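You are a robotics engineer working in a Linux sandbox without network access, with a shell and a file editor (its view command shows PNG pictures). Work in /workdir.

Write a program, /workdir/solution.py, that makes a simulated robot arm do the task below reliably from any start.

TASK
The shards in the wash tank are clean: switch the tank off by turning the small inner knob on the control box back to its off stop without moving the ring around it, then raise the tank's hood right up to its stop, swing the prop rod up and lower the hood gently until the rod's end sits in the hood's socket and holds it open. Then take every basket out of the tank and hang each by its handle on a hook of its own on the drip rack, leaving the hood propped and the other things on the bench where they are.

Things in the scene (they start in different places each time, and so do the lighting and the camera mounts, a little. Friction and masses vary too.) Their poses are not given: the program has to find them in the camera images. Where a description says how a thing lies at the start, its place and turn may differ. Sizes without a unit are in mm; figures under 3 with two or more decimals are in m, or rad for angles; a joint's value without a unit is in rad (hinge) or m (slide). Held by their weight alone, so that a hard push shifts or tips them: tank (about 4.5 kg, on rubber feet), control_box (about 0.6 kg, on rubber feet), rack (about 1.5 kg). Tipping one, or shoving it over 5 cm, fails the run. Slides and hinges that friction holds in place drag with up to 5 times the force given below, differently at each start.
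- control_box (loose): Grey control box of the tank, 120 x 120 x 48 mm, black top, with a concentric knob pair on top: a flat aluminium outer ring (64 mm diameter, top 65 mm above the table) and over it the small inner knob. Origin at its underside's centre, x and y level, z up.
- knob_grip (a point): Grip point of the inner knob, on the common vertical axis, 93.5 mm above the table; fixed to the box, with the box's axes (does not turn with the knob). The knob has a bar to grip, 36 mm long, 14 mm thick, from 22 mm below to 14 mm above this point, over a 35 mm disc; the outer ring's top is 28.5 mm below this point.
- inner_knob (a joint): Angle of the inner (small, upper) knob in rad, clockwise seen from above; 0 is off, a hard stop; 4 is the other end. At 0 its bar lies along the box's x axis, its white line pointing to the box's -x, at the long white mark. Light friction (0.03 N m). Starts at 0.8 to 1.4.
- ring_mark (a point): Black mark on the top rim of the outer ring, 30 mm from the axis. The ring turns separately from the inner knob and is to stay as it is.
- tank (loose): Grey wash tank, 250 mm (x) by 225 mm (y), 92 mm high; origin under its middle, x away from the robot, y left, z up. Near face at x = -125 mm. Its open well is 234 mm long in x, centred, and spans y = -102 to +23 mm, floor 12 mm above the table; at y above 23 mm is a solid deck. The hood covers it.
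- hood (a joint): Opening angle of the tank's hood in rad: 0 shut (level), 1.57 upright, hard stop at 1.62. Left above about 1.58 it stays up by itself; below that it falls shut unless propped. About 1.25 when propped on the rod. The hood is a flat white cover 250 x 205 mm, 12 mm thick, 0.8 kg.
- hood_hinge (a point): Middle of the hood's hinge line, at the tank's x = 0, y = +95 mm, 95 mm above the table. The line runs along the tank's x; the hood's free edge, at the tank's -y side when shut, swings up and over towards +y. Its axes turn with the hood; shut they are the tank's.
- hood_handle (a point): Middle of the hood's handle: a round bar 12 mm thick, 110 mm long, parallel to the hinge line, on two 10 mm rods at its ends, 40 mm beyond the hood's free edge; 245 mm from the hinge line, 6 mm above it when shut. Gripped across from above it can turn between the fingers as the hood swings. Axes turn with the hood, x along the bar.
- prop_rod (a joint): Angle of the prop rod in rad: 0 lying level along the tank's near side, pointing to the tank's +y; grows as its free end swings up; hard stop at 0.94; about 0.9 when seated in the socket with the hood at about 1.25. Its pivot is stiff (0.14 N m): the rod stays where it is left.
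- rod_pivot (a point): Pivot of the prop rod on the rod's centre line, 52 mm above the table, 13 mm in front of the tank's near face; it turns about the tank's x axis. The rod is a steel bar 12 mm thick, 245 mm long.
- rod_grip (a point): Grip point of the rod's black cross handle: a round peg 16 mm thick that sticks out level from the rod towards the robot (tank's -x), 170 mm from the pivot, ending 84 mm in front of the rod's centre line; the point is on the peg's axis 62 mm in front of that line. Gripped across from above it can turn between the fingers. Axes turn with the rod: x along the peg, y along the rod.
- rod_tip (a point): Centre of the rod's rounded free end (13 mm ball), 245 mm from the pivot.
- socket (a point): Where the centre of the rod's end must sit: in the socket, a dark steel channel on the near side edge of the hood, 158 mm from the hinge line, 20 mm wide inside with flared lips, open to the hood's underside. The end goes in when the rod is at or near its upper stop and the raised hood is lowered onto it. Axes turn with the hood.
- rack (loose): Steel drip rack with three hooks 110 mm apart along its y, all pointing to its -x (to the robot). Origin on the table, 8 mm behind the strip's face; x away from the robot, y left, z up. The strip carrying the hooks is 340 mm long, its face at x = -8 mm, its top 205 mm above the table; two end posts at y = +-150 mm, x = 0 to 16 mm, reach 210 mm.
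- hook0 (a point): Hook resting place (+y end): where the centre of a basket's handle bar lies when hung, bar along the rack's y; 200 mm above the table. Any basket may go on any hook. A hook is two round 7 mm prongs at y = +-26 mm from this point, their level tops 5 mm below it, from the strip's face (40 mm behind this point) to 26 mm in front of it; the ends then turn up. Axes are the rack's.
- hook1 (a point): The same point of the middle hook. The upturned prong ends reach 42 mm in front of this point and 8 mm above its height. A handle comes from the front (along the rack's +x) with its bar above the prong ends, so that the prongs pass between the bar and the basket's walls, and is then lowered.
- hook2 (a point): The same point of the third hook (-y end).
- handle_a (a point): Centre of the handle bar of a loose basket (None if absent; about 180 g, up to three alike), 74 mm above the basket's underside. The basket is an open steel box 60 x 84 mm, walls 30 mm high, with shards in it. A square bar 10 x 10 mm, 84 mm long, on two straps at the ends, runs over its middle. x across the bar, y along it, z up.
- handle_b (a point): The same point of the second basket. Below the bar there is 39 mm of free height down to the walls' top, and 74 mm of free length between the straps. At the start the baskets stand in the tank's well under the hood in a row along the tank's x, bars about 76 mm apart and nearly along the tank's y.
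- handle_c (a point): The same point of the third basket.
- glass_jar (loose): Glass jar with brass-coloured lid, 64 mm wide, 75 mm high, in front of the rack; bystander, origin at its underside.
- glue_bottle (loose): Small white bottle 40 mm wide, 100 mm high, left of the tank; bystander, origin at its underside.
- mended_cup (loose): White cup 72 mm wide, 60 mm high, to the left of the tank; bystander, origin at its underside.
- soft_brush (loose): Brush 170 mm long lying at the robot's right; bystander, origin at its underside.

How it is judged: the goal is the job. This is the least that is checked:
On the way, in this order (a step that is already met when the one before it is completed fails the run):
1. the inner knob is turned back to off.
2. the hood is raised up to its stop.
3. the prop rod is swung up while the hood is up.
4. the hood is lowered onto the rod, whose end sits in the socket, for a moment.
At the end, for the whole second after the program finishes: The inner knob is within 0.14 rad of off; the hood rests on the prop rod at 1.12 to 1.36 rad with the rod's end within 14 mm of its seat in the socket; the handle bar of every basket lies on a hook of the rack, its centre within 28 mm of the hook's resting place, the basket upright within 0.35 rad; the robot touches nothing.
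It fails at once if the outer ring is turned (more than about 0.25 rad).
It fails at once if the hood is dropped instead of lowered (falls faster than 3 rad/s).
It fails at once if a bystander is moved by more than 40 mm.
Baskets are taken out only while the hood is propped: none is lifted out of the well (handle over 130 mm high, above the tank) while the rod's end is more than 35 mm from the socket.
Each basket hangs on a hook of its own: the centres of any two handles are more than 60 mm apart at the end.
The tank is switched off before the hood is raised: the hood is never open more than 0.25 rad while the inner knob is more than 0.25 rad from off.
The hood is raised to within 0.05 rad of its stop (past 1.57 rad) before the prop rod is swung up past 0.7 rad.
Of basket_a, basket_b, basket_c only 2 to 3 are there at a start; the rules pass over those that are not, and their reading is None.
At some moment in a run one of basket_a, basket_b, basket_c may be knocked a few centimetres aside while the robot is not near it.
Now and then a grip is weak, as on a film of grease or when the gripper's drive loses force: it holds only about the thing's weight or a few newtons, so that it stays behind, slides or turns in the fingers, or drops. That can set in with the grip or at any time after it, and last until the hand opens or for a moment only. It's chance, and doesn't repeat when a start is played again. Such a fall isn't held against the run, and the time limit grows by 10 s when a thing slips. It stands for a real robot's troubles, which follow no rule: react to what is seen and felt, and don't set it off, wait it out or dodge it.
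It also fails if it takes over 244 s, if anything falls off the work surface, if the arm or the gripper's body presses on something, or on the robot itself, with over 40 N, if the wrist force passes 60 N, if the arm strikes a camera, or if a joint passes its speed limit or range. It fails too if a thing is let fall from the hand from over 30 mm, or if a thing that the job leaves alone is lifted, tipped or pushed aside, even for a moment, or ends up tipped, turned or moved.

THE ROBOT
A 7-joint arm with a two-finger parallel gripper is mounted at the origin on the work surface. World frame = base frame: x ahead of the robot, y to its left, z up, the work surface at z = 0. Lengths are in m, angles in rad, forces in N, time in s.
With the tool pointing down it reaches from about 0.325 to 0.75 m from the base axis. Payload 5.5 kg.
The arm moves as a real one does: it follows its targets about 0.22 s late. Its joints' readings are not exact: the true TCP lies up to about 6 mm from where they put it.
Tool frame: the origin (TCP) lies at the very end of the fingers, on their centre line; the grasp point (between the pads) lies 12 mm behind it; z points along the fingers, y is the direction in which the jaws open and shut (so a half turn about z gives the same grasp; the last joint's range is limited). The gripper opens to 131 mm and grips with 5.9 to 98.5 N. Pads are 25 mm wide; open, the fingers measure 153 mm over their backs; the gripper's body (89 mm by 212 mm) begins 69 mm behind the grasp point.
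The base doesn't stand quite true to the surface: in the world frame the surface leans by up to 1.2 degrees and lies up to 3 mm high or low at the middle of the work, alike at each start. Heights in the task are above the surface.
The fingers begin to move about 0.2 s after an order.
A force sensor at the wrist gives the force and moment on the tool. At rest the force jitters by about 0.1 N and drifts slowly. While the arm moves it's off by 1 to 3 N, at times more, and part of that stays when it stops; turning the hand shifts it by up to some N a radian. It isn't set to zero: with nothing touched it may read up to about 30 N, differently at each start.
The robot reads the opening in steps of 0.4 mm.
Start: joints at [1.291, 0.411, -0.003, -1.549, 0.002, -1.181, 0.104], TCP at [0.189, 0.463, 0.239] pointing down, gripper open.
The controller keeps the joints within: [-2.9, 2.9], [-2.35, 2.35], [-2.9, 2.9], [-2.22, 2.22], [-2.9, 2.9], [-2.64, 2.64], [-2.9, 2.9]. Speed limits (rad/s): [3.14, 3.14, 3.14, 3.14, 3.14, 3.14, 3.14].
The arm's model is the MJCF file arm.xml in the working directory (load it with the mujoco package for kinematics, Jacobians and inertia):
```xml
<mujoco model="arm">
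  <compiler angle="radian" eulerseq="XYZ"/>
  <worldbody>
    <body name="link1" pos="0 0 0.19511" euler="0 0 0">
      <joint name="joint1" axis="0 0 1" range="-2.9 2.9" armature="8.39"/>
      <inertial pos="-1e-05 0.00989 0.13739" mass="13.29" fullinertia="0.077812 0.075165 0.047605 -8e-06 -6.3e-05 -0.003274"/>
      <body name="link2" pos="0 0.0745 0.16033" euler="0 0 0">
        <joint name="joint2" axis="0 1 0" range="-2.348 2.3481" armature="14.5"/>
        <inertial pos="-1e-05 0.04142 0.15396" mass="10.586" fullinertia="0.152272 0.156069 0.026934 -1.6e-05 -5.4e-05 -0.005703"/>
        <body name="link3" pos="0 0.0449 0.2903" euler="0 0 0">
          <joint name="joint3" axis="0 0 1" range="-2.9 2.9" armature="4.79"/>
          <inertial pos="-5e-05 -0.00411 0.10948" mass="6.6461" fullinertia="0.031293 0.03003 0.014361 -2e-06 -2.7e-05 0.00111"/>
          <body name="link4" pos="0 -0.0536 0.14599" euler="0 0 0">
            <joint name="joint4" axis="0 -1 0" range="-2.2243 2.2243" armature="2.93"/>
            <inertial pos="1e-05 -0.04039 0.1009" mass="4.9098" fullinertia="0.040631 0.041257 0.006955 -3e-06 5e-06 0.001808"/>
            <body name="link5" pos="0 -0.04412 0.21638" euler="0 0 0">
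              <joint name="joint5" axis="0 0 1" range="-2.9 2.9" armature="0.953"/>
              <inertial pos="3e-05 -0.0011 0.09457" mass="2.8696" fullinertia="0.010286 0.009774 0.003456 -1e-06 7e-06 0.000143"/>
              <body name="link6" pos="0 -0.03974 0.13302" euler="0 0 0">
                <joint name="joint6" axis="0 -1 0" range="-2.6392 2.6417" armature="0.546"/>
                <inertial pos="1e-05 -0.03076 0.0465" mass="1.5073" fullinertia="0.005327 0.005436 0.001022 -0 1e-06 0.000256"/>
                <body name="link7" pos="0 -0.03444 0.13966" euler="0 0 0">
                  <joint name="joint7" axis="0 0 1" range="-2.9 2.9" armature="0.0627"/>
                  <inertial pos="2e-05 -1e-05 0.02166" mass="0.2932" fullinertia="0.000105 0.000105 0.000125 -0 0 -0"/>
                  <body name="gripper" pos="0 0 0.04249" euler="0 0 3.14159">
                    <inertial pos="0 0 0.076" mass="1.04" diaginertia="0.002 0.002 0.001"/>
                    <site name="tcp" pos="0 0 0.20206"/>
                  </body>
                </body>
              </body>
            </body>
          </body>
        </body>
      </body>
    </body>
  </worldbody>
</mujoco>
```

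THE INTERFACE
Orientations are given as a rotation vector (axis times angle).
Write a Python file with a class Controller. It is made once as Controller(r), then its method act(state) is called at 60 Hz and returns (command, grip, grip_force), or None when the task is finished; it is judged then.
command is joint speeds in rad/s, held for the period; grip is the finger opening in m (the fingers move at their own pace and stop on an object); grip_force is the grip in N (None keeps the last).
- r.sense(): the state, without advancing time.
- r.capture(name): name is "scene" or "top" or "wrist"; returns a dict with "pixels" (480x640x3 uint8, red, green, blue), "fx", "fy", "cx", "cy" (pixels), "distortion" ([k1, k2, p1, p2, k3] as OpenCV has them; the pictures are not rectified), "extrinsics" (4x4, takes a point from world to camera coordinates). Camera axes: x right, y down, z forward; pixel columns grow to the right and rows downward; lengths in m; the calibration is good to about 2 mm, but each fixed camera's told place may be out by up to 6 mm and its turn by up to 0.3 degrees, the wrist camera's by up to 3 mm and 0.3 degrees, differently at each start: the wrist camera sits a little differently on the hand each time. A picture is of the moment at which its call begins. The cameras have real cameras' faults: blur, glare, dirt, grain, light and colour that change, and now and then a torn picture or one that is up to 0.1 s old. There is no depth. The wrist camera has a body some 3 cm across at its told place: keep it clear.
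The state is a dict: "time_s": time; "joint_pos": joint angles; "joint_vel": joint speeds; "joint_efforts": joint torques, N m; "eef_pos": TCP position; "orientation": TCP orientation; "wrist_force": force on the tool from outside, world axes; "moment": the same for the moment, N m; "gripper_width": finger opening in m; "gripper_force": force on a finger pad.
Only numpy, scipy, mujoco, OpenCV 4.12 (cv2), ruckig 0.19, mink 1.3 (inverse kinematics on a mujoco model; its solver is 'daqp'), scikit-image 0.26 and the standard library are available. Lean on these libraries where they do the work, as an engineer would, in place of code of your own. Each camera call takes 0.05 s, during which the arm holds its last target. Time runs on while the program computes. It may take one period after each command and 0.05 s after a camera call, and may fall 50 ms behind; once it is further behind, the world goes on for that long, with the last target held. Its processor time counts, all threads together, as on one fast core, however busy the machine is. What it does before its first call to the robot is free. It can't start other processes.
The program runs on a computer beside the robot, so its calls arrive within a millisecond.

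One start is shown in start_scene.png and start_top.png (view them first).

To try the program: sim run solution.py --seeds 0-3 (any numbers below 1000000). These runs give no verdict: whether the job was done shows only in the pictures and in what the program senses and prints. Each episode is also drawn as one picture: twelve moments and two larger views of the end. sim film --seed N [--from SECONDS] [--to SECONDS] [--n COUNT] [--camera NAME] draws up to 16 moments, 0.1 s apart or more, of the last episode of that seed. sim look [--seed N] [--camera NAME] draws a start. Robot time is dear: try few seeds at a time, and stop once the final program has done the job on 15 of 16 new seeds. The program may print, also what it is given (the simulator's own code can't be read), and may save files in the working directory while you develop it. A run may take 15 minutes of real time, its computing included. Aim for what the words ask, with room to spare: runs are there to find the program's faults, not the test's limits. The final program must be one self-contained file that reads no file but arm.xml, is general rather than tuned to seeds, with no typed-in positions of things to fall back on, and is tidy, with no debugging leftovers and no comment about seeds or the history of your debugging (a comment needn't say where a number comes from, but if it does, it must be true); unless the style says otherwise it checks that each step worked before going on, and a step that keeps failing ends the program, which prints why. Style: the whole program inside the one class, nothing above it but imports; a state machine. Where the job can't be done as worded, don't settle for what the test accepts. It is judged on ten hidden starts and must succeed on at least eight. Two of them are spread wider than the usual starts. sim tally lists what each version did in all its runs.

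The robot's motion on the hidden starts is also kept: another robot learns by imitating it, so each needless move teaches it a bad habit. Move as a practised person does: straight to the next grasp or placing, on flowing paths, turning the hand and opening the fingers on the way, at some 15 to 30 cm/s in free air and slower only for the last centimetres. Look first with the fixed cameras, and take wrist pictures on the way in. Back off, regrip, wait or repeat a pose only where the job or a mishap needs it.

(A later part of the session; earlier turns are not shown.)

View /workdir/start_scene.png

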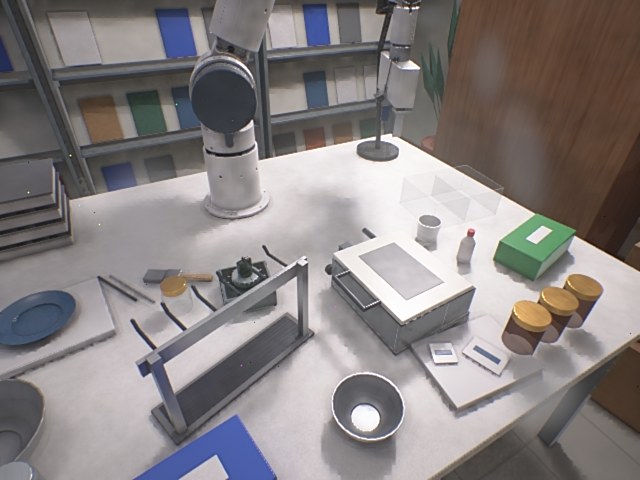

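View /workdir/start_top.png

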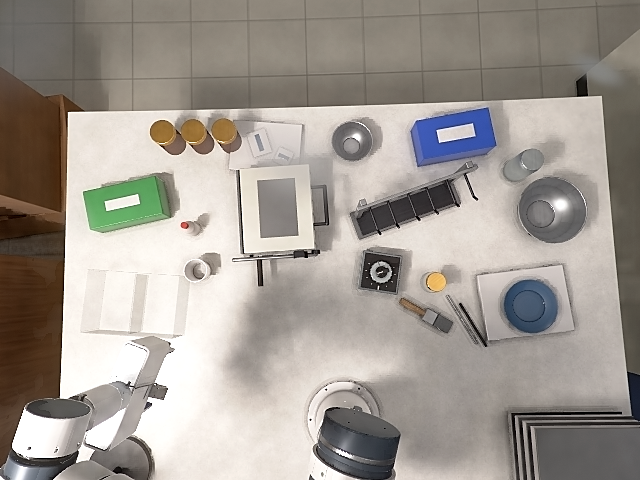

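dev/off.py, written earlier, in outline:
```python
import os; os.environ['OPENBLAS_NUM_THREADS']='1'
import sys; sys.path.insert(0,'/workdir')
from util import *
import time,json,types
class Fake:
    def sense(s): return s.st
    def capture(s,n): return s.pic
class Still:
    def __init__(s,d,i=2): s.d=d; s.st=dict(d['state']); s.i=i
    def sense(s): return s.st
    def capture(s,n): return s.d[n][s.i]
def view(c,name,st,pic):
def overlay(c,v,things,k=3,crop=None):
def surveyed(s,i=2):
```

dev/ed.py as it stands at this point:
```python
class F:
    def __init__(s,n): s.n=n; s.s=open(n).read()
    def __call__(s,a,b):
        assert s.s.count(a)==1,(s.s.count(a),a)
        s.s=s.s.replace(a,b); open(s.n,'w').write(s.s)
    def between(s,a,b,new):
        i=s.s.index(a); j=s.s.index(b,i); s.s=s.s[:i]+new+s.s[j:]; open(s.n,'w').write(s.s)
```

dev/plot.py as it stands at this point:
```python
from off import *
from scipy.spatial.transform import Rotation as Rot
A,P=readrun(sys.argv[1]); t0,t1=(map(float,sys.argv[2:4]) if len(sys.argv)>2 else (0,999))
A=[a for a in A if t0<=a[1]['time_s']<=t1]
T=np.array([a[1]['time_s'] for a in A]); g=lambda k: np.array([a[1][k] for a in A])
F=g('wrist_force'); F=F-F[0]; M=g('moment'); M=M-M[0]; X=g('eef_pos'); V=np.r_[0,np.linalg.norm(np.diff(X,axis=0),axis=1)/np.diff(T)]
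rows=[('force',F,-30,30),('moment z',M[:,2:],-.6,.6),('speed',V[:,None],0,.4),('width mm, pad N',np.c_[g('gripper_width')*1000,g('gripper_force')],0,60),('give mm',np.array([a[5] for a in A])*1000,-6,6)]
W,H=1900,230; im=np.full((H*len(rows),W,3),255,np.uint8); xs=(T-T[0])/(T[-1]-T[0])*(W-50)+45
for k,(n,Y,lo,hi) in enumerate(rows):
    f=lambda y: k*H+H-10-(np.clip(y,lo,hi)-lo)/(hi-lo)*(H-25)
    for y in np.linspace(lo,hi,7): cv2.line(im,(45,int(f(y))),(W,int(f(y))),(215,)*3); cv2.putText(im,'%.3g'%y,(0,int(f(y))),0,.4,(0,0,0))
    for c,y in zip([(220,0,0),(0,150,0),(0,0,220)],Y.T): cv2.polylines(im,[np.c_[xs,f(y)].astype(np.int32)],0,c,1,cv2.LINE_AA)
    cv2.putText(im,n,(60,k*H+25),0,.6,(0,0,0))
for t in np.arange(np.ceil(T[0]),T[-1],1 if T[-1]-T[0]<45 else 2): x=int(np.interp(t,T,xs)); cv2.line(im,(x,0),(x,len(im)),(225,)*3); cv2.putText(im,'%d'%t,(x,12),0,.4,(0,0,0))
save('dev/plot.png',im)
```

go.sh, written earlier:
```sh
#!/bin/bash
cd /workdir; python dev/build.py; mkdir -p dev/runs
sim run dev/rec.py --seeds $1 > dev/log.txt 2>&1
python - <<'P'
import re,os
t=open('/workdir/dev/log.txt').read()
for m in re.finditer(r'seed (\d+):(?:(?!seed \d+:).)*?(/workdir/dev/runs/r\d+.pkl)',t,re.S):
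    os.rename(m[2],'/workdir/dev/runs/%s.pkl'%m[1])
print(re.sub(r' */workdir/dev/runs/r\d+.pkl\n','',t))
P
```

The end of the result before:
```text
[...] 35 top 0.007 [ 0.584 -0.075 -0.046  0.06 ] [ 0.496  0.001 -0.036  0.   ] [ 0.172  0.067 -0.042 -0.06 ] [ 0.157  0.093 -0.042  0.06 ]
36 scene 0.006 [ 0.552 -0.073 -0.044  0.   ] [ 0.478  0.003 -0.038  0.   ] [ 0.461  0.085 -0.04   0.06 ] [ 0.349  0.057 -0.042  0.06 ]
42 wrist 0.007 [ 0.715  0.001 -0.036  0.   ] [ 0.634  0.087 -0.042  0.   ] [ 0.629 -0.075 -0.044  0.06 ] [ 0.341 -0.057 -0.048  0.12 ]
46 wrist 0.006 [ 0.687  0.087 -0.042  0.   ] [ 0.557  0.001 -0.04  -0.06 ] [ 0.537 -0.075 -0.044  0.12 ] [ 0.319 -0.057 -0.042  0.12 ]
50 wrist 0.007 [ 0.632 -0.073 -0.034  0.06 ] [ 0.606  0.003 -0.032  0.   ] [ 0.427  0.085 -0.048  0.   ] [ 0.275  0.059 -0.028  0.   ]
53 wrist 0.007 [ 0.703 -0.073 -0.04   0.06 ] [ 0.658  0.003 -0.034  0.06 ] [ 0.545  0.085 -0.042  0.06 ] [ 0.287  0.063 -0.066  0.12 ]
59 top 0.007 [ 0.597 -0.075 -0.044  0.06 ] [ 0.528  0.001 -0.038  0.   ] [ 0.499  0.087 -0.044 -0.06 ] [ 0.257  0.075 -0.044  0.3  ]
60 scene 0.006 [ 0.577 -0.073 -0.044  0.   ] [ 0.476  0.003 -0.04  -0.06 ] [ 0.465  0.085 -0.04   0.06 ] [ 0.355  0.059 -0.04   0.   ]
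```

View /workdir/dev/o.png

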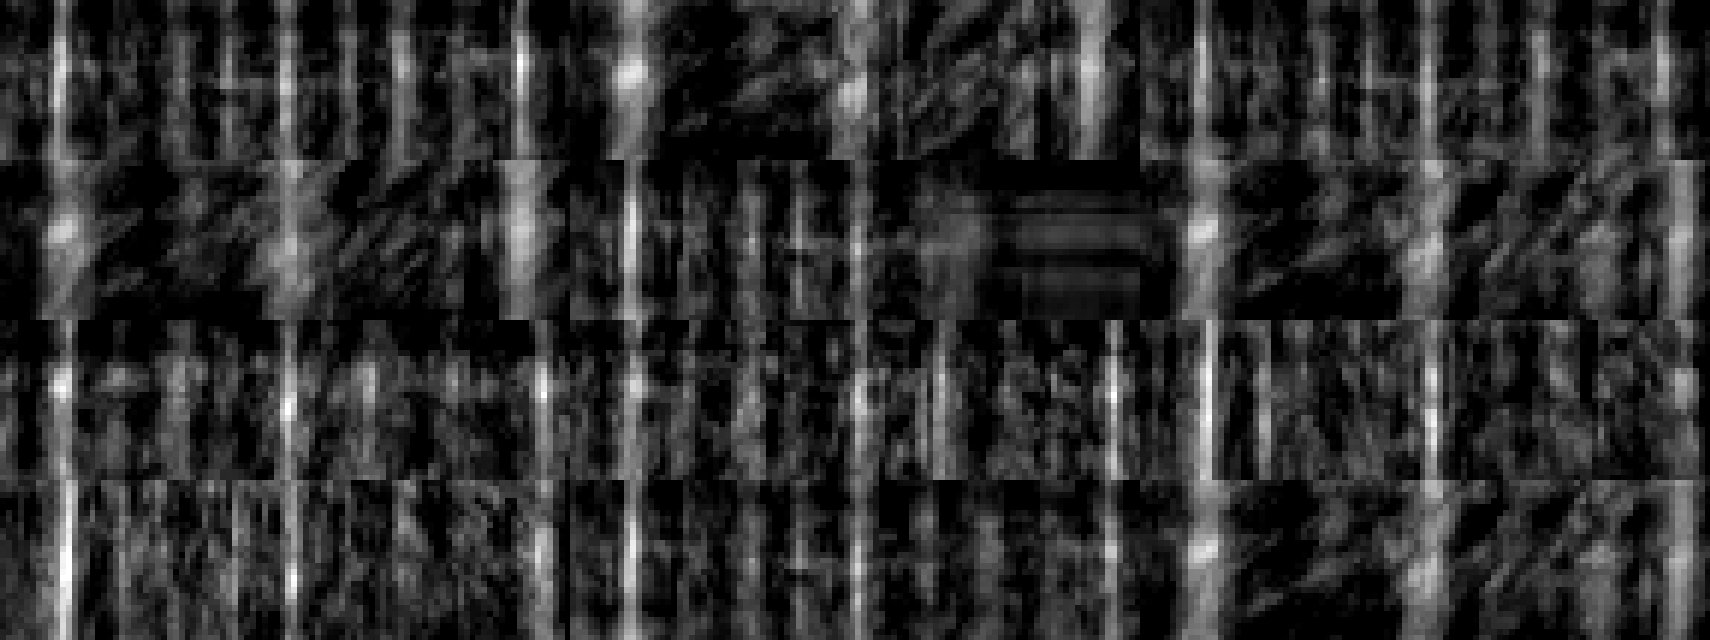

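```bash
cd /workdir/dev; cat > p2_move.py <<'E'

    def glance(self, cameras, things):
        """Update from new pictures; returns the best share of edges found for each thing."""
        self.views = [view for view in map(self.shoot, cameras) if view]
        found = Counter()
        for view in self.views:
            found |= Counter(self.look(view, things))
        return found

    def angle_of(self, name, guess, low, high):
        """Angle of the hood or the rod: near the guess if it is seen there, or else anywhere in a range."""
        self.assume(name, guess, 0.02)
        if self.glance(["scene", "top"], [name])[name] < 0.5:
            angles = np.arange(low, high, 0.02)
            scores = np.zeros(len(angles))
            for (i, angle), view in product(enumerate(angles), self.views):
                self.assume(name, angle, 0)
                seen = self.measure(view, [name])
                if seen:
                    scores[i] += np.sum(self.nearest_peak(seen.strength, np.zeros(len(seen.ids)), 1.2)[1] - 0.45)
            self.assume(name, angles[np.argmax(scores)], 0.015)
            for view in self.views:
                self.look(view, [name])
        return self.x[self.joints(name)[0]]

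    def hood_angle(self, guess):
        return -self.angle_of("hood", -guess, -1.64, 0.01)

    def rod_angle(self, guess):
        return self.angle_of("rod", guess, 0, 0.97)

    def streak(self, view, angles, radii, height):
        """How much brighter than its flanks a radial line on the control box is, at each angle from off."""
        self.pose_model(self.x, view.state)
        box = self.placement("box")
        line = np.array([(-r, y, height) for y in (-0.0045, 0, 0.0045) for r in np.linspace(*radii, 6)])
        points = np.einsum("aij,nj->ani", Rotation.from_euler("z", angles[:, None]).as_matrix(), line)
        pixels = self.project(view, points @ box[:3, :3].T + box[:3, 3]).astype(np.float32)
        left, middle, right = cv2.remap(view.grey, pixels, None, cv2.INTER_CUBIC).reshape(-1, 3, 6).mean(2).T
        return middle - (left + right) / 2

    def read_knob(self, views, angles):
        """Set the knob's angle from its white line; returns how clear that line and the off mark are."""
        line = sum(self.streak(view, angles, (0.005, 0.015), 0.1075) for view in views)
        mark = sum(self.streak(view, np.zeros(1), (0.039, 0.047), 0.048)[0] for view in views)
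        self.assume("knob", angles[np.argmax(line)], 0.05)
        return line.max() + mark

    def well_map(self, views):
        """Score (yaw, x, y) for a basket in the well, from the views in which each place is in sight."""
        yaws = np.arange(-0.42, 0.43, 0.06)
        total, weight = 0, 0.2
        for view in views:
            scores, xs, ys = self.search(view, [self.BASKETS[-1]], "tank", ((-0.091, 0.092), (-0.063, -0.015)),
                                         0.086, yaws, 0.002, bright=True)
            tank = self.placement("tank")
            points = np.array(list(product(xs, (-0.07, -0.04, -0.01), [0.094]))) @ tank[:3, :3].T + tank[:3, 3]
            pixels = self.project(view, points)
            clear = self.in_sight(self.placement(view.camera)[:3, 3], points)
            clear &= np.all((pixels > 0) & (pixels < view.grey.shape[::-1]), axis=1)
            share = uniform_filter1d(clear.reshape(-1, 3).mean(1), 15)[:, None] ** 2
            total, weight = total + share * scores, weight + share
        return total / weight, yaws, xs, ys

    def find_in_well(self):
        """Place the baskets that do not hang yet where they are seen in the well; returns their names."""
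        spare = [name for name in self.BASKETS if name not in self.hung.values()]
        for name in spare:
            self.park(name)
        self.glance(["top", *self.eyes], ["tank", "hood", "hand"])
        scores, yaws, xs, ys = self.well_map(self.views)
        places = []
        while len(places) < len(spare) and scores.max() > 0.27:
            k, i, j = np.unravel_index(scores.argmax(), scores.shape)
            print("(%.2f %.3f %.3f %.2f)" % (scores.max(), xs[i], ys[j], yaws[k]), end=" ")
            places.append((xs[i], ys[j], 0.086, yaws[k]))
            scores[:, np.abs(xs - xs[i]) < 0.055] = 0
        print("next %.2f" % scores.max())
        for name, place in zip(spare, sorted(places)):
            self.assume(name, self.standing("tank", *place), (0.002, 0.003, 0, 0.03, 0, 0))
        for view in self.views:
            self.look(view, spare)
        return spare[:len(places)]

    def knocked(self, name):
        """Whether the latest pictures show a basket in the well clearly off its place."""
        if not self.views:
            return False
        scores, _, xs, ys = self.well_map(self.views)
        self.pose_model(self.x, self.state)
        x, y = (np.linalg.inv(self.placement("tank")) @ self.placement(name))[:2, 3]
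        nearby = scores[:, np.abs(xs - x) < 0.045].max()
        there = scores[:, np.abs(xs - x) < 0.005][:, :, np.abs(ys - y) < 0.008].max(initial=0)
        return nearby > 0.3 and nearby > there + 0.12

    # ------------------------------------------------------------------ planning

    def anchor(self, frame, loaded=False):
        """Express poses in a thing's frame from now on: those of the hand, or of the basket in it."""
        self.frame, self.loaded = frame, loaded
        self.steady, self.easing = self.x.copy(), self.x.copy()

    def frames(self, joint_pos):
        """The anchor's frame in the world, and the TCP in the frame that poses place."""
        self.pose_model(self.steady, dict(self.state, joint_pos=joint_pos))
        if self.loaded:
            return self.placement(self.frame), np.linalg.inv(self.placement("held")) @ self.placement("hand")
        return self.placement(self.frame), self.transform(np.diag([1, -1, -1]), (0, 0, -0.012))

    def pose_at(self, joint_pos):
        base, tool = self.frames(joint_pos)
        local = np.linalg.inv(base) @ self.placement("hand") @ np.linalg.inv(tool)
        return np.r_[local[:3, 3], Rotation.from_matrix(local[:3, :3]).as_euler("ZXY")]

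    def tcp_at(self, poses):
        """World transforms of the TCP for some poses."""
        base, tool = self.frames(self.target)
        local = np.tile(np.eye(4), (len(poses), 1, 1))
        local[:, :3, :3], local[:, :3, 3] = Rotation.from_euler("ZXY", poses[:, 3:]).as_matrix(), poses[:, :3]
        return base @ local @ tool

    def ik_step(self, joints, tcp):
        self.arm.update(joints)
        self.tcp_task.set_target(mink.SE3.from_matrix(tcp))
        return mink.solve_ik(self.arm, [self.tcp_task, self.elbow_task], 1.0, "daqp", 1e-5, limits=self.arm_limits)

    @staticmethod
    def bearing(tcp):
        return np.arctan2(tcp[1, 3], tcp[0, 3])

    def twist(self, tcp):
        """About the angle that the last joint has at a TCP transform."""
        return (self.bearing(tcp) - np.arctan2(tcp[1, 0], tcp[0, 0]) + np.pi) % (2 * np.pi) - np.pi

    def reachable(self, tcp):
        """Whether the arm reaches a TCP transform with room left in its elbow and wrist."""
        joints = np.array([self.bearing(tcp), 0.6, 0, -1.3, 0, -1.2, np.clip(self.twist(tcp), -2.8, 2.8)])
        for _ in range(12):
            step = self.ik_step(joints, tcp)
            joints = joints + step / max(1, 2 * np.abs(step).max())
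            if np.abs(step).max() < 0.01:
                error = np.linalg.norm(self.tcp_task.compute_error(self.arm)[:3])
                return error < 0.01 and 0.3 < -joints[3] < 2.15 and abs(joints[6]) < 2.75
        return False

    def clearance(self, poses, opening, joint=None, angles=()):
        """Gaps to the things at each pose, in two rows: of the hand's body, and of its fingers and load.

        A joint may be given with its angle at each pose.
        """
        tcps = self.tcp_at(poses)
        ghost = np.c_[tcps[:, :3, 3], Rotation.from_matrix(tcps[:, :3, :3]).as_euler("ZYX")]
        qpos = self.data.qpos
        qpos[self.joints("load")] = self.x[self.joints("held")]
        qpos[[self.index["ghost/left.y"], self.index["ghost/right.y"]]] = opening / 2, -opening / 2
        of_body = self.model.geom_bodyid == self.model.body("ghost").id
        ids, gaps = self.joints("ghost"), np.full((2, len(poses)), self.ROOM)
        for i, values in enumerate(ghost):
            qpos[ids] = values
            if joint:
                qpos[self.index[joint]] = angles[i]
            mujoco.mj_kinematics(self.model, self.data)
            mujoco.mj_collision(self.model, self.data)
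            contact = self.data.contact
            np.minimum.at(gaps[:, i], 1 - of_body[contact.geom].any(1), contact.dist)
        return gaps

    @staticmethod
    def cheapest(options, penalty):
        """The option with the least cost plus penalty, from (cost, option) pairs; None if none will do."""
        best, least = None, np.inf
        for cost, option in sorted(options, key=lambda pair: pair[0]):
            if cost >= least:
                break
            total = cost + penalty(option, least - cost)
            if total < least:
                best, least = option, total
        return best

    def choose_stroke(self, stroke, options, opening, joint=None, angles=()):
        """The poses stroke(*option) for the cheapest of (cost, option) pairs that is clear and in reach.

        The joint that the stroke moves passes through the angles.
        """
        def penalty(option, allowed):
            poses = stroke(*option)
            way_in = poses[0] + np.outer((0.02, 0.04), self.backwards(poses[0]))
            trials, values = np.vstack([way_in, poses[::4]]), np.r_[angles[:1], angles[:1], angles[::4]]
            body, fingers = self.clearance(trials, opening, joint, values)
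            gap = min(body.min(), fingers[[0, 1, 2, -1]].min() + 0.003)
            cost = 200 * max(0.012 - gap, 0)
            if cost >= allowed or gap < 0.002:
                return np.inf
            return cost if all(map(self.reachable, self.tcp_at(trials[[-1, 2, 1, len(trials) // 2]]))) else np.inf

        best = self.cheapest(options, penalty)
        return None if best is None else stroke(*best)

    @staticmethod
    def backwards(pose):
        """Unit change of pose that draws the hand back along its fingers."""
        return np.r_[Rotation.from_euler("ZXY", pose[3:]).as_matrix()[:, 2], 0, 0, 0]

    @staticmethod
    def lengths(path):
        """Distance along a path; a turn counts as the way of a point some 0.2 m from its axis."""
        steps = np.diff(path, axis=0) * (1, 1, 1, 0.17, 0.25, 0.25)
        return np.r_[0, np.cumsum(np.linalg.norm(steps, axis=1) + 1e-9)]

    @staticmethod
    def curve(points, count):
        """Quadratic spline from the first point to the last that rounds the corners between."""
        knots = np.r_[0, 0, np.linspace(0, 1, len(points) - 1), 1, 1]
        return BSpline(knots, np.array(points), 2)(np.linspace(0, 1, count))

    def timing(self, path, speed=0.28, creep=0.05, zone=0.0, accel=0.7):
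        """Time and distance at the points of a path: slower in bends, easing to creep over the last zone."""
        along = self.lengths(path)
        steps = np.diff(along)
        heading = np.diff(path[:, :3], axis=0) / steps[:, None]
        bend = np.r_[0, np.linalg.norm(np.diff(heading, axis=0), axis=1) / steps[1:], 0]
        limit = np.clip(1.0 / (bend + 1e-6), 0.1 ** 2, None)
        limit = np.minimum(limit, np.minimum(speed, creep + 3 * np.maximum(along[-1] - along - zone, 0)) ** 2)
        limit[[0, -1]] = 0
        ramp = 2 * accel * along
        limit = np.minimum(ramp + np.minimum.accumulate(limit - ramp),
                           np.minimum.accumulate((limit + ramp)[::-1])[::-1] - ramp)
        speeds = np.sqrt(np.maximum(limit, 0))
        return np.r_[0, np.cumsum(2 * steps / (speeds[1:] + speeds[:-1] + 1e-9))], along

    def route(self, exits, arriving, opening):
        """Quickest clear curve that starts along one of the exits and ends through the poses arriving.

        An exit is a list of shifts from the present pose.
        """
        # Turn the hand the way round that keeps the last joint in its range.
        ends = np.array([self.pose_at(self.target), arriving[-1]])
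        turn = np.diff([self.bearing(tcp) - self.twist(tcp) for tcp in self.tcp_at(ends)])[0]
        ends[0, 3] += 2 * np.pi * np.round((ends[1, 3] - ends[0, 3] - turn) / (2 * np.pi))
        end_gaps = self.clearance(ends, opening).min(0)

        def options():
            for shifts, early, late in product(exits, (0, 0.04, 0.1), (0, 0.04, 0.1, 0.22)):
                leaving = [ends[0] + shift for shift in (0, *shifts)]
                first, last = leaving[-1] + early * self.UP, arriving[0] + late * self.UP
                way = last[:2] - first[:2]
                side = np.r_[way[1], -way[0], 0, 0, 0, 0] / (np.linalg.norm(way) + 0.01)
                for aside in (0, 0.05, -0.05, 0.1, -0.1, 0.17, -0.17):
                    via = [(first + last) / 2 + aside * side] if aside else []
                    yield [*leaving[:-1], first, *via, last, *arriving[1:]]

        def penalty(points, allowed):
            path = self.curve(points, 100)
            along = self.lengths(path)
            path = path[np.searchsorted(along, np.arange(0.005, along[-1], 0.015))]
            away = np.linalg.norm(path[:, None, :3] - ends[:, :3], axis=2)
            wanted = np.minimum(np.min(0.8 * end_gaps + 0.12 * away, axis=1), self.ROOM)
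            stretch = np.linalg.norm(self.tcp_at(path) @ (0, 0, -0.384, 1) - (0, 0, 0.355, 1), axis=1)
            beyond = max(stretch.max() - 0.775, 0.375 - stretch.min(), 0)
            return 200 * (beyond + max(np.max(wanted - self.clearance(path, opening).min(0)), 0))

        priced = [(self.timing(self.curve(points, 40))[0][-1], points) for points in options()]
        return self.curve(self.cheapest(priced, penalty), 200)

    # ------------------------------------------------------------------ moving

    def drive(self, joints):
        """Joint speeds that bring the arm's target towards some joint readings."""
        step = joints - self.target
        step /= max(1, np.abs(step).max() / (2.5 * self.PERIOD))
        self.target = self.target + step
        return step / self.PERIOD

    def felt(self):
        """Force on the tool since the last tare, in the anchor's axes."""
        return (self.force - self.tare) @ self.placement(self.frame)[:3, :3]

    def wait(self, seconds):
        end = self.robot.sense()["time_s"] + seconds
        while self.state["time_s"] < end:
            yield np.zeros(7)

    def follow(self, path, event=None, watch=(), **pace):
        """Move along a path, bending it to new sightings of the things watched.

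        event(distance left) is asked at each step; its first true answer ends the move and is
        returned. After "stop" or "bump" the target, which leads the arm, is taken back to it.
        """
        times, along = self.timing(path, **pace)
        self.state = self.robot.sense()
        clock, before, next_look, cameras = 0, self.state["time_s"] - self.PERIOD, 0.3, cycle(self.eyes)
        while clock < times[-1]:
            elapsed = min(self.state["time_s"] - before, 0.075)
            clock, before = clock + elapsed, self.state["time_s"]
            left = along[-1] - np.interp(clock, times, along)
            answer = event and event(left)
            if answer:
                arm = self.state["joint_pos"]
                while answer in ("stop", "bump") and np.abs(arm - self.target).max() > 1e-6:
                    yield self.drive(arm)
                return answer
            if watch:
                self.easing += (self.x - self.easing) * min(10 * elapsed, 1)
                self.steady += (self.easing - self.steady) * min(10 * elapsed, 1)
            # A picture holds the target still, so the target first runs ahead by half of that time.
            looking = bool(watch) and clock > next_look and 0.015 < left < 0.3
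            pose = np.array([[np.interp(clock + 0.025 * looking, times, column) for column in path.T]])
            yield self.drive(self.target + self.ik_step(self.target + self.steady[:7], self.tcp_at(pose)[0]))
            self.views = []
            if looking:
                self.glance([next(cameras)], watch)
                next_look = clock + 0.3
        return None

    def reach(self, goal, depth, opening, watch, moved=None, slide=False):
        """Go to a grasp, the last depth along the fingers, which open on the way.

        Returns None, or "bump" after backing off from a touch, or "moved" if moved() said so.
        With slide the fingers may leave the bar that they are on along it.
        """
        here = self.pose_at(self.target)
        out, back = self.backwards(here), self.backwards(goal)
        change = goal - here
        change[3] = (change[3] + np.pi) % (2 * np.pi) - np.pi
        if self.lengths(np.outer((0, 1), change))[-1] < 0.04:
            path = np.linspace(here, here + change, 20)
        else:
            exits = [(0.01 * out, 0.045 * out)]
            exits += [np.outer((0.3, 1), (-0.13, 0, 0.01, 0, 0, 0))] if slide else []
            path = self.route(exits, [goal + (depth + 0.035) * back, goal + 0.4 * depth * back, goal], opening)
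        self.tare = self.force
        length = self.lengths(path)[-1]

        def event(left):
            if length - left > 0.06 or left < 0.1:
                self.opening = opening
            return "bump" if np.linalg.norm(self.felt()) > 10 else moved and moved() and "moved"

        trouble = yield from self.follow(path, event, watch, zone=0.5 * depth)
        if trouble == "bump":
            yield from self.back_off()
        return trouble

    def back_off(self, distance=0.04):
        here = self.pose_at(self.target)
        yield from self.follow(np.linspace(here, here + distance * self.backwards(here), 20), creep=0.2)
        yield from self.wait(0.2)

    def grip(self, width, force, watch):
        """Close the fingers. True if they stop on something of about that width."""
        self.opening, self.squeeze = 0.0, force
        start = self.state["time_s"]
        yield from self.wait(0.15)
        self.glance(["scene"], watch)
        self.tare = self.force
        while self.state["time_s"] - start < 1.0:
            if self.state["gripper_width"] < width + 0.003 and self.state["gripper_force"] > 0.6 * force:
                break
            yield np.zeros(7)
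        return abs(self.state["gripper_width"] - width) < 0.005

    def release(self, opening):
        self.opening = opening
        start = self.state["time_s"]
        while self.state["gripper_width"] < opening - 0.012 and self.state["time_s"] - start < 1.0:
            yield np.zeros(7)

    def push_to_stop(self, path, resistance, firm, play=0.004, **pace):
        """Move what is gripped until resistance() grows by firm in the last zone of the path.

        Returns "stop"; or "lost" if the fingers move by over play, "bump" on a hard push, None at the end.
        """
        width, drag = self.state["gripper_width"], 0

        def event(left):
            nonlocal drag
            if left > pace["zone"]:
                drag += 0.12 * (resistance() - drag)
            if abs(self.state["gripper_width"] - width) > play:
                return "lost"
            if left < pace["zone"] and resistance() > drag + firm:
                return "stop"
            return np.linalg.norm(self.felt()) > 30 and "bump"

        return (yield from self.follow(path, event, **pace))

    def swing(self, stroke, firm, speed, zone):
        """Carry a gripped bar along its arc until it meets a stop."""
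        ahead = stroke[-1, :3] - stroke[-2, :3]
        ahead /= np.linalg.norm(ahead)
        return (yield from self.push_to_stop(stroke, lambda: -self.felt() @ ahead, firm,
                                             speed=speed, creep=0.015, zone=zone, accel=0.35))
E
cat > p3_task.py <<'E'

    # ------------------------------------------------------------------ states

    def survey(self):
        """Find the tank, the control box and the rack with the fixed cameras."""
        wrist, scene, top = map(self.shoot, ("wrist", "scene", "top"))
        self.eyes = ["scene", "wrist"] if wrist else ["scene"]
        if not (top and scene):
            yield from self.wait(0.3)
            return self.failed("a fixed camera shows nothing", "survey")
        for things, turn in ((["tank", "hood", "rod"], 60), (["box"], 45), (["rack"], 60)):
            yaws = np.radians(np.arange(-turn, turn + 1, 3))
            scores, xs, ys = self.search(top, things, "bench", ((0.3, 0.8), (-0.55, 0.55)), 0, yaws, 0.004)
            k, i, j = np.unravel_index(scores.argmax(), scores.shape)
            self.assume(things[0], (xs[i], ys[j], yaws[k]), (0.005, 0.005, 0.03))
        self.assume("knob", -1.1, 0.2)
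        tops = [top, self.shoot("top") or top]
        found = Counter()
        for view in filter(None, (top, scene, wrist, tops[1], self.shoot("scene"))):
            found |= Counter(self.look(view, ["hood", "rack", "tank", "rod", "box", "hand"]))
        if min(found["hood"], found["rack"], found["box"]) < 0.45:
            return self.failed("the tank, the control box or the rack is not found", "survey")

        # The box is square: its white marks tell which way it faces.
        yaw, on = self.index["box.rz"], np.arange(-1.45, -0.74, 0.02)
        facings = self.x[yaw] + np.pi / 2 * np.array([0, -1, 1, 2])
        clarity = []
        for facing in facings:
            self.x[yaw] = facing
            clarity.append(self.read_knob(tops, on))
        self.x[yaw] = facings[np.argmax(clarity)]
        self.read_knob(tops, on)
        return "switch off"

    def switch_off(self):
        """Turn the inner knob back to its stop."""
        self.anchor("box")
        start = self.x[self.index["knob.rz"]]

        def turn(flip, lead, high, roll, pitch, aside):
            angles = np.linspace(start + lead, 0.06, 41)
            return np.c_[aside * np.cos(angles), aside * np.sin(angles), 0 * angles + 0.0935 + high,
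                         angles + flip, np.tile((roll, pitch), (len(angles), 1))]

        # Rolled pads meet the bar at its edges, so they take only its top. Jaws that lead the bar
        # turn it as they close.
        holds = [(0, 0), (0.007, 0), *((0.013, roll) for roll in (0, 0.1, -0.1, 0.2, -0.2, 0.3))]
        leads = (0, 0.25) if start < -0.5 else (0,)
        options = [(0.3 * flip + 2 * lead + 25 * high + 2 * abs(roll) + abs(pitch) + 40 * abs(aside),
                    (flip, lead, high, roll, pitch, aside))
                   for flip, lead, (high, roll), pitch, aside
                   in product((0, np.pi), leads, holds, np.arange(-0.4, 0.21, 0.1), (0, -0.008))]
        stroke = self.choose_stroke(turn, options, 0.044, "knob.rz", np.linspace(start, 0, 41))
        if stroke is None:
            return self.failed("there is no room to turn the knob", "give up")
        print(stroke[0])
        if (yield from self.reach(stroke[0], 0.04, 0.044, ["box", "hand", "rack"])):
            return self.failed("touched something on the way to the knob", "switch off")
        if not (yield from self.grip(0.015, 12, ["box", "hand", "rack"])):
            yield from self.release(0.044)
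            return self.failed("missed the knob", "switch off")
        moment = self.state["moment"][2]
        end = yield from self.push_to_stop(stroke, lambda: moment - self.state["moment"][2], 0.1, play=0.003,
                                           speed=0.2, creep=0.03, zone=0.016)
        # The bar lies flat between the pads, or lags them a little if it has forced them apart.
        angle = (self.pose_at(self.state["joint_pos"])[3] + np.pi / 2) % np.pi - np.pi / 2 - 0.12 * (end == "lost")
        print("knob", end, angle)
        self.assume("knob", min(angle, 0), 0.02)
        yield from self.release(0.036)
        return "raise hood" if angle > -0.05 else self.failed("the knob did not follow to its stop", "switch off")

    def handle_stroke(self, end, options):
        """Poses that carry the hood's handle to the angle end.

        An option is the grip's place along the bar, its first roll and its first and last pitch.
        """
        angles = np.linspace(-self.x[self.index["hood.rx"]], end, 41)
        blend = np.clip(np.abs(angles - angles[0]) / 1.2, 0, 1)
        hinge = self.model.body("hood").pos

        def arc(along, roll, first, last):
            bar = Rotation.from_euler("x", -angles[:, None]).apply((along, -0.245, 0.006)) + hinge
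            turns = np.c_[0 * angles, roll * (1 - blend), first + (last - first) * blend]
            return np.c_[bar + Rotation.from_euler("ZXY", turns).apply((0, 0, -0.004)), turns]

        priced = [(5 * abs(along) + abs(roll) + abs(first - last) + 0.3 * abs(last + 0.1), (along, roll, first, last))
                  for along, roll, first, last in options]
        return self.choose_stroke(arc, priced, 0.036, "hood.rx", -angles)

    def raise_hood(self):
        """Lift the hood by its handle right up to its stop."""
        self.anchor("tank")
        stroke = self.handle_stroke(self.HOOD_STOP + 0.03, product(
            (0, -0.015, 0.015, -0.03, 0.03), (0, -0.2, -0.35, -0.5), (0.3, 0.15, 0, -0.1, -0.25, -0.45),
            (-0.1, -0.25, -0.45)))
        if stroke is None:
            return self.failed("there is no room to grip the hood's handle", "give up")
        print(stroke[0])
        if (yield from self.reach(stroke[0], 0.03, 0.036, ["hood", "tank", "hand", "rack"])):
            return self.failed("touched something on the way to the handle", "raise hood")
        end = "lost"
        if (yield from self.grip(0.012, 10, ["hood", "tank", "hand"])):
            end = yield from self.swing(stroke, 3, 0.2, 0.011)
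        yield from self.release(0.036)
        if end in ("lost", "bump"):
            yield from self.back_off()
        angle = self.hood_angle(self.HOOD_STOP)
        print("hood", end, angle)
        return "raise rod" if angle > 1.59 else self.failed("the hood is not at its stop", "raise hood")

    def raise_rod(self):
        """Swing the prop rod up to its stop."""
        self.anchor("tank")
        angles = np.linspace(self.x[self.index["rod.rx"]], self.ROD_STOP + 0.045, 41)
        if angles[0] > self.ROD_STOP - 0.025:
            return "prop hood"
        peg = Rotation.from_euler("x", angles[:, None]).apply((-0.064, 0.17, 0)) + self.model.body("rod").pos

        def arc(roll, pitch):
            poses = np.c_[peg, np.tile((0, roll, pitch), (len(peg), 1))]
            return poses - 0.004 * self.backwards(poses[0])

        options = [(abs(roll) + abs(pitch), (roll, pitch))
                   for roll, pitch in product((0, 0.15, 0.3, 0.45), (0.1, 0, -0.1, -0.2, -0.3))]
        stroke = self.choose_stroke(arc, options, 0.046, "rod.rx", angles)
        if stroke is None:
            return self.failed("there is no room to grip the rod", "give up")
        if (yield from self.reach(stroke[0], 0.03, 0.046, ["rod", "hood", "tank", "hand"], slide=True)):
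            return self.failed("touched something on the way to the rod", "raise rod")
        if self.hood_angle(self.HOOD_STOP) < 1.58:
            return self.failed("the hood did not stay up", "raise hood")
        end = "lost"
        if (yield from self.grip(0.016, 12, ["rod", "tank", "hand"])):
            end = yield from self.swing(stroke, 4, 0.17, 0.011)
        guess = self.pose_at(self.state["joint_pos"])[1:3] - self.model.body("rod").pos[1:]
        yield from self.release(0.042)
        angle = self.rod_angle(np.arctan2(guess[1] + 0.004, guess[0]))
        print("rod", end, angle)
        return "prop hood" if angle > self.ROD_STOP - 0.025 else self.failed("the rod is not at its stop", "raise rod")

    def propped(self):
        """Whether the cameras show the hood resting on the rod, with the rod's end at the socket."""
        hood, rod = self.hood_angle(self.HOOD_PROPPED), self.rod_angle(0.91)
        print("propped", hood, rod)
        return abs(hood - self.HOOD_PROPPED) < 0.06 and abs(rod - 0.9) < 0.05

    def prop_hood(self):
        """Lower the hood until the rod's end sits in its socket."""
        self.anchor("tank")
        stroke = self.handle_stroke(self.HOOD_PROPPED - 0.05, [(0, 0, pitch, pitch) for pitch in (-0.1, -0.25, -0.45)])
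        if stroke is None:
            return self.failed("the hood's handle is out of reach", "give up")
        if (yield from self.reach(stroke[0], 0.025, 0.04, ["hood", "tank", "hand"])):
            return self.failed("touched something on the way to the handle", "prop hood")
        end = "lost"
        if (yield from self.grip(0.012, 10, ["hood", "tank", "hand"])):
            end = yield from self.swing(stroke, 4, 0.1, 0.017)
        print("prop", end)
        yield from self.release(0.04)
        if end != "stop":
            yield from self.back_off()
        if self.propped():
            return "pick"
        upright = -self.x[self.index["hood.rx"]] > 1.58
        return self.failed("the hood does not rest on the rod", "raise rod" if upright else "raise hood")

    def pick(self):
        """Grip the handle of the nearest basket in the well."""
        names = self.find_in_well()
        if not names:
            return "check"
        name = self.basket = names[0]
        self.anchor(name)

        def lift(yaw, pitch):
            poses = np.c_[np.outer(np.linspace(0, 0.09, 21), (0, 0, 1)), np.tile((yaw, 0, pitch), (21, 1))]
            return poses - 0.003 * self.backwards(poses[0])

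        options = [(abs(pitch) + 0.6 * (yaw > 0), (yaw, pitch))
                   for yaw, pitch in product((-np.pi / 2, np.pi / 2), np.arange(-0.6, 0.61, 0.05))]
        stroke = self.choose_stroke(lift, options, 0.04)
        if stroke is None:
            return self.failed("there is no room to grip the basket", "pick")
        print(stroke[0])
        trouble = yield from self.reach(stroke[0], 0.03, 0.04, ["tank", name, "hand"], lambda: self.knocked(name))
        if trouble:
            return self.failed("the basket was moved" if trouble == "moved" else "touched something", "pick")
        if not (yield from self.grip(0.01, 30, ["tank", name, "hand"])):
            yield from self.release(0.04)
            yield from self.back_off()
            return self.failed("missed the basket's handle", "pick")

        self.pose_model(self.x, self.state)
        neutral = self.placement("hand") @ self.transform(self.IN_HAND, (0, 0, -0.012))
        local = np.linalg.inv(neutral) @ self.placement(name)
        self.assume("held", (0, *local[1:3, 3], 0, 0, np.arctan2(-local[1, 2], local[2, 2])),
                    (0, 0.002, 0.001, 0, 0, 0.01))
        self.park(name)
        return "hang"

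    def hang(self):
        """Carry the basket to a free hook, bring it in over the prongs' ends and lower it."""
        self.anchor("rack", loaded=True)

        def way_in(hook, yaw):
            shifts = (-0.16, 0.022), (-0.06, 0.022), (-0.01, 0.022), (0, 0.014), (0, -0.005)
            return np.array([np.r_[np.add(self.HOOKS[hook], (x, 0, z)), yaw, 0, 0] for x, z in shifts])

        def penalty(option, allowed):
            poses = way_in(*option)[[1, -1]]
            gap = self.clearance(poses, 0.034)[0].min()
            return 200 * max(0.012 - gap, 0) if all(map(self.reachable, self.tcp_at(poses))) else np.inf

        yaw = self.pose_at(self.target)[3]
        options = [(0.1 * hook + 1 - np.cos(goal - yaw), (hook, goal))
                   for hook, goal in product(range(len(self.HOOKS)), (0, np.pi)) if hook not in self.hung]
        choice = self.cheapest(options, penalty)
        if choice is None:
            return self.failed("no free hook is in reach", "give up")
        path = self.route([(0.06 * self.UP, 0.14 * self.UP)], way_in(*choice), 0.01)
        usual = np.zeros(3)

        def event(left):
            self.slippery()
            if left > 0.009:
                usual[:] += 0.05 * (self.felt() - usual)
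            if self.state["gripper_width"] < 0.005:
                return "lost"
            if left < 0.009 and self.felt()[2] - usual[2] > 2.5:
                return "stop"
            return np.linalg.norm(self.felt()) > 12 and "bump"

        end = yield from self.follow(path, event, ["rack", "hand", "held"], creep=0.018, zone=0.009)
        print("hang", choice, end, self.pose_at(self.state["joint_pos"]), self.x[self.joints("held")])
        if end in ("lost", "bump"):
            return self.failed(f"the basket: {end}", "give up")
        self.assume(self.basket, self.standing("rack", *self.HOOKS[choice[0]], 0), (0.003, 0.003, 0.001, 0.02, 0.02, 0.01))
        self.park("held")
        self.anchor("rack")
        yield from self.release(0.034)
        print("seen", self.glance(self.eyes, ["rack", self.basket]))
        self.hung[choice[0]] = self.basket
        return "pick"

    def slippery(self):
        """Let the filter allow for the basket sliding or turning in the fingers."""
        ids = self.joints("held")
        self.cov[ids, ids] += np.square((0, 0.0001, 0.0002, 0, 0, 0.003))

    def check(self):
        self.anchor("rack")
        yield from self.back_off(0.06)
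        print(self.glance(["top", "scene", "wrist"], ["rack", *self.hung.values()]))
        return "done" if self.propped() else "give up"
E
python - <<'E'
from ed import F
h=F('p0_head.py')
h('import product','import cycle, product')
h('HOOD_STOP, HOOD_PROPPED, ROD_STOP = 1.62, 1.25, 0.94\n','''HOOD_STOP, HOOD_PROPPED, ROD_STOP = 1.62, 1.24, 0.94
    UP = np.array([0, 0, 1, 0, 0, 0])
    IN_HAND = np.array([[0, 1, 0], [1, 0, 0], [0, 0, -1]])   # axes of a basket held square, in the tool's
''')
h('''        self.failures = Counter()
''','''        self.failures = Counter()
        self.hung = {}
        self.views = []
        self.forces = deque(maxlen=3)
''')
h('import Counter','import Counter, deque')
h('''        self.state = state
''','''        self.state = state
        self.forces.append(state["wrist_force"])
        self.force = np.mean(self.forces, axis=0)
''')
w=F('p1_world.py')
w('''        picture = self.robot.capture(camera)
''','''        picture = self.robot.capture(camera)
        self.state = self.robot.sense()
''')
w('''        seen = view and self.measure''','''        seen = self.measure''')
w('''            self.x[self.index[f"{name}.z"]] = self.PARKED
        names''','''            self.park(name)
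        names''')
w('''    def standing(''','''    def park(self, name):
        """Take a basket out of the scene."""
        self.assume(name, (0, 0, self.PARKED, 0, 0, 0), 0)

    def standing(''')
r=F('rec.py')
r("getattr(s,'give',np.zeros(3)).copy()","np.zeros(3)")
E
cd ..; dev/go.sh 11; python dev/plot.py 11
```

```text
seed 11: stopped at 40.16 s: the program stopped with an error, or used up its computing time (40.16 s, 1.07 s of it while the program computed)
  peaks (forces smoothed over 0.04 s; joint_speed as a share of its limit): {'wrist_N': 24.64, 'joint_speed': 0.37}
  printed:
    Traceback (most recent call last):
      File "/workdir/dev/rec.py", line 15, in act
        out=super().act(st)
      File "/workdir/solution.py", line 59, in act
        speeds = next(self.machine, None)
      File "/workdir/solution.py", line 71, in run
        self.step = yield from states[self.step]()
                    ^^^^^^^^^^^^^^^^^^^^^^^^^^^^^^
      File "/workdir/solution.py", line 1140, in hang
        end = yield from self.follow(path, event, ["rack", "hand", "held"], creep=0.018, zone=0.009)
              ^^^^^^^^^^^^^^^^^^^^^^^^^^^^^^^^^^^^^^^^^^^^^^^^^^^^^^^^^^^^^^^^^^^^^^^^^^^^^^^^^^^^^^
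      File "/workdir/solution.py", line 826, in follow
        self.glance([next(cameras)], watch)
        ~~~~~~~~~~~^^^^^^^^^^^^^^^^^^^^^^^^
      File "/workdir/solution.py", line 519, in glance
        self.views = [view for view in map(self.shoot, cameras) if view]
                                       ~~~^^^^^^^^^^^^^^^^^^^^^
      File "/workdir/solution.py", line 321, in shoot
        picture = self.robot.capture(camera)
      File "/workdir/dev/rec.py", line 9, in capture
        pickle.dump(('pic',n,s.st,c,o.x.copy(),o.cov.astype(np.float32),o.step),s.f); s.f.flush(); return c
        ~~~~~~~~~~~^^^^^^^^^^^^^^^^^^^^^^^^^^^^^^^^^^^^^^^^^^^^^^^^^^^^^^^^^^^^^^^^^
    OSError: [Errno 27] File too large
    [ 0.     -0.      0.0935 -1.03    0.     -0.    ]
    [0.0 switch off] knob stop -0.0058660080355275035
    [ 0.0004 -0.15    0.097   0.      0.     -0.1   ]
    [7.1 raise hood] hood stop 1.619986280869307
    [13.7 raise rod] rod None 0.9343005581762854
    [20.4 prop hood] prop stop
    propped 1.232966463049556 0.9202432880358663
    (0.54 0.087 -0.041 -0.06) (0.49 0.001 -0.037 0.00) (0.47 -0.075 -0.043 0.00) next 0.00
    [-0.      0.0016 -0.0026 -1.5708  0.      0.55  ]
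    [25.7 pick] [29.6 hang] hang (0, 3.141592653589793) stop [-0.0469  0.1095  0.2005 -3.1415  0.0005  0.0029] [ 0.     -0.0016  0.0032  0.      0.      0.5517]
    seen Counter({'rack': np.float64(0.76), 'basket0': np.float64(0.7222222222222222)})
    (0.36 0.087 -0.041 -0.06) (0.33 0.001 -0.035 0.06) next 0.22
    [-0.      0.0003 -0.003  -1.5708  0.      0.1   ]
    [33.4 pick] [36.9 hang] 
seed 11 drawn, picture: /workdir/pics/film_30_11.png
1 run
```

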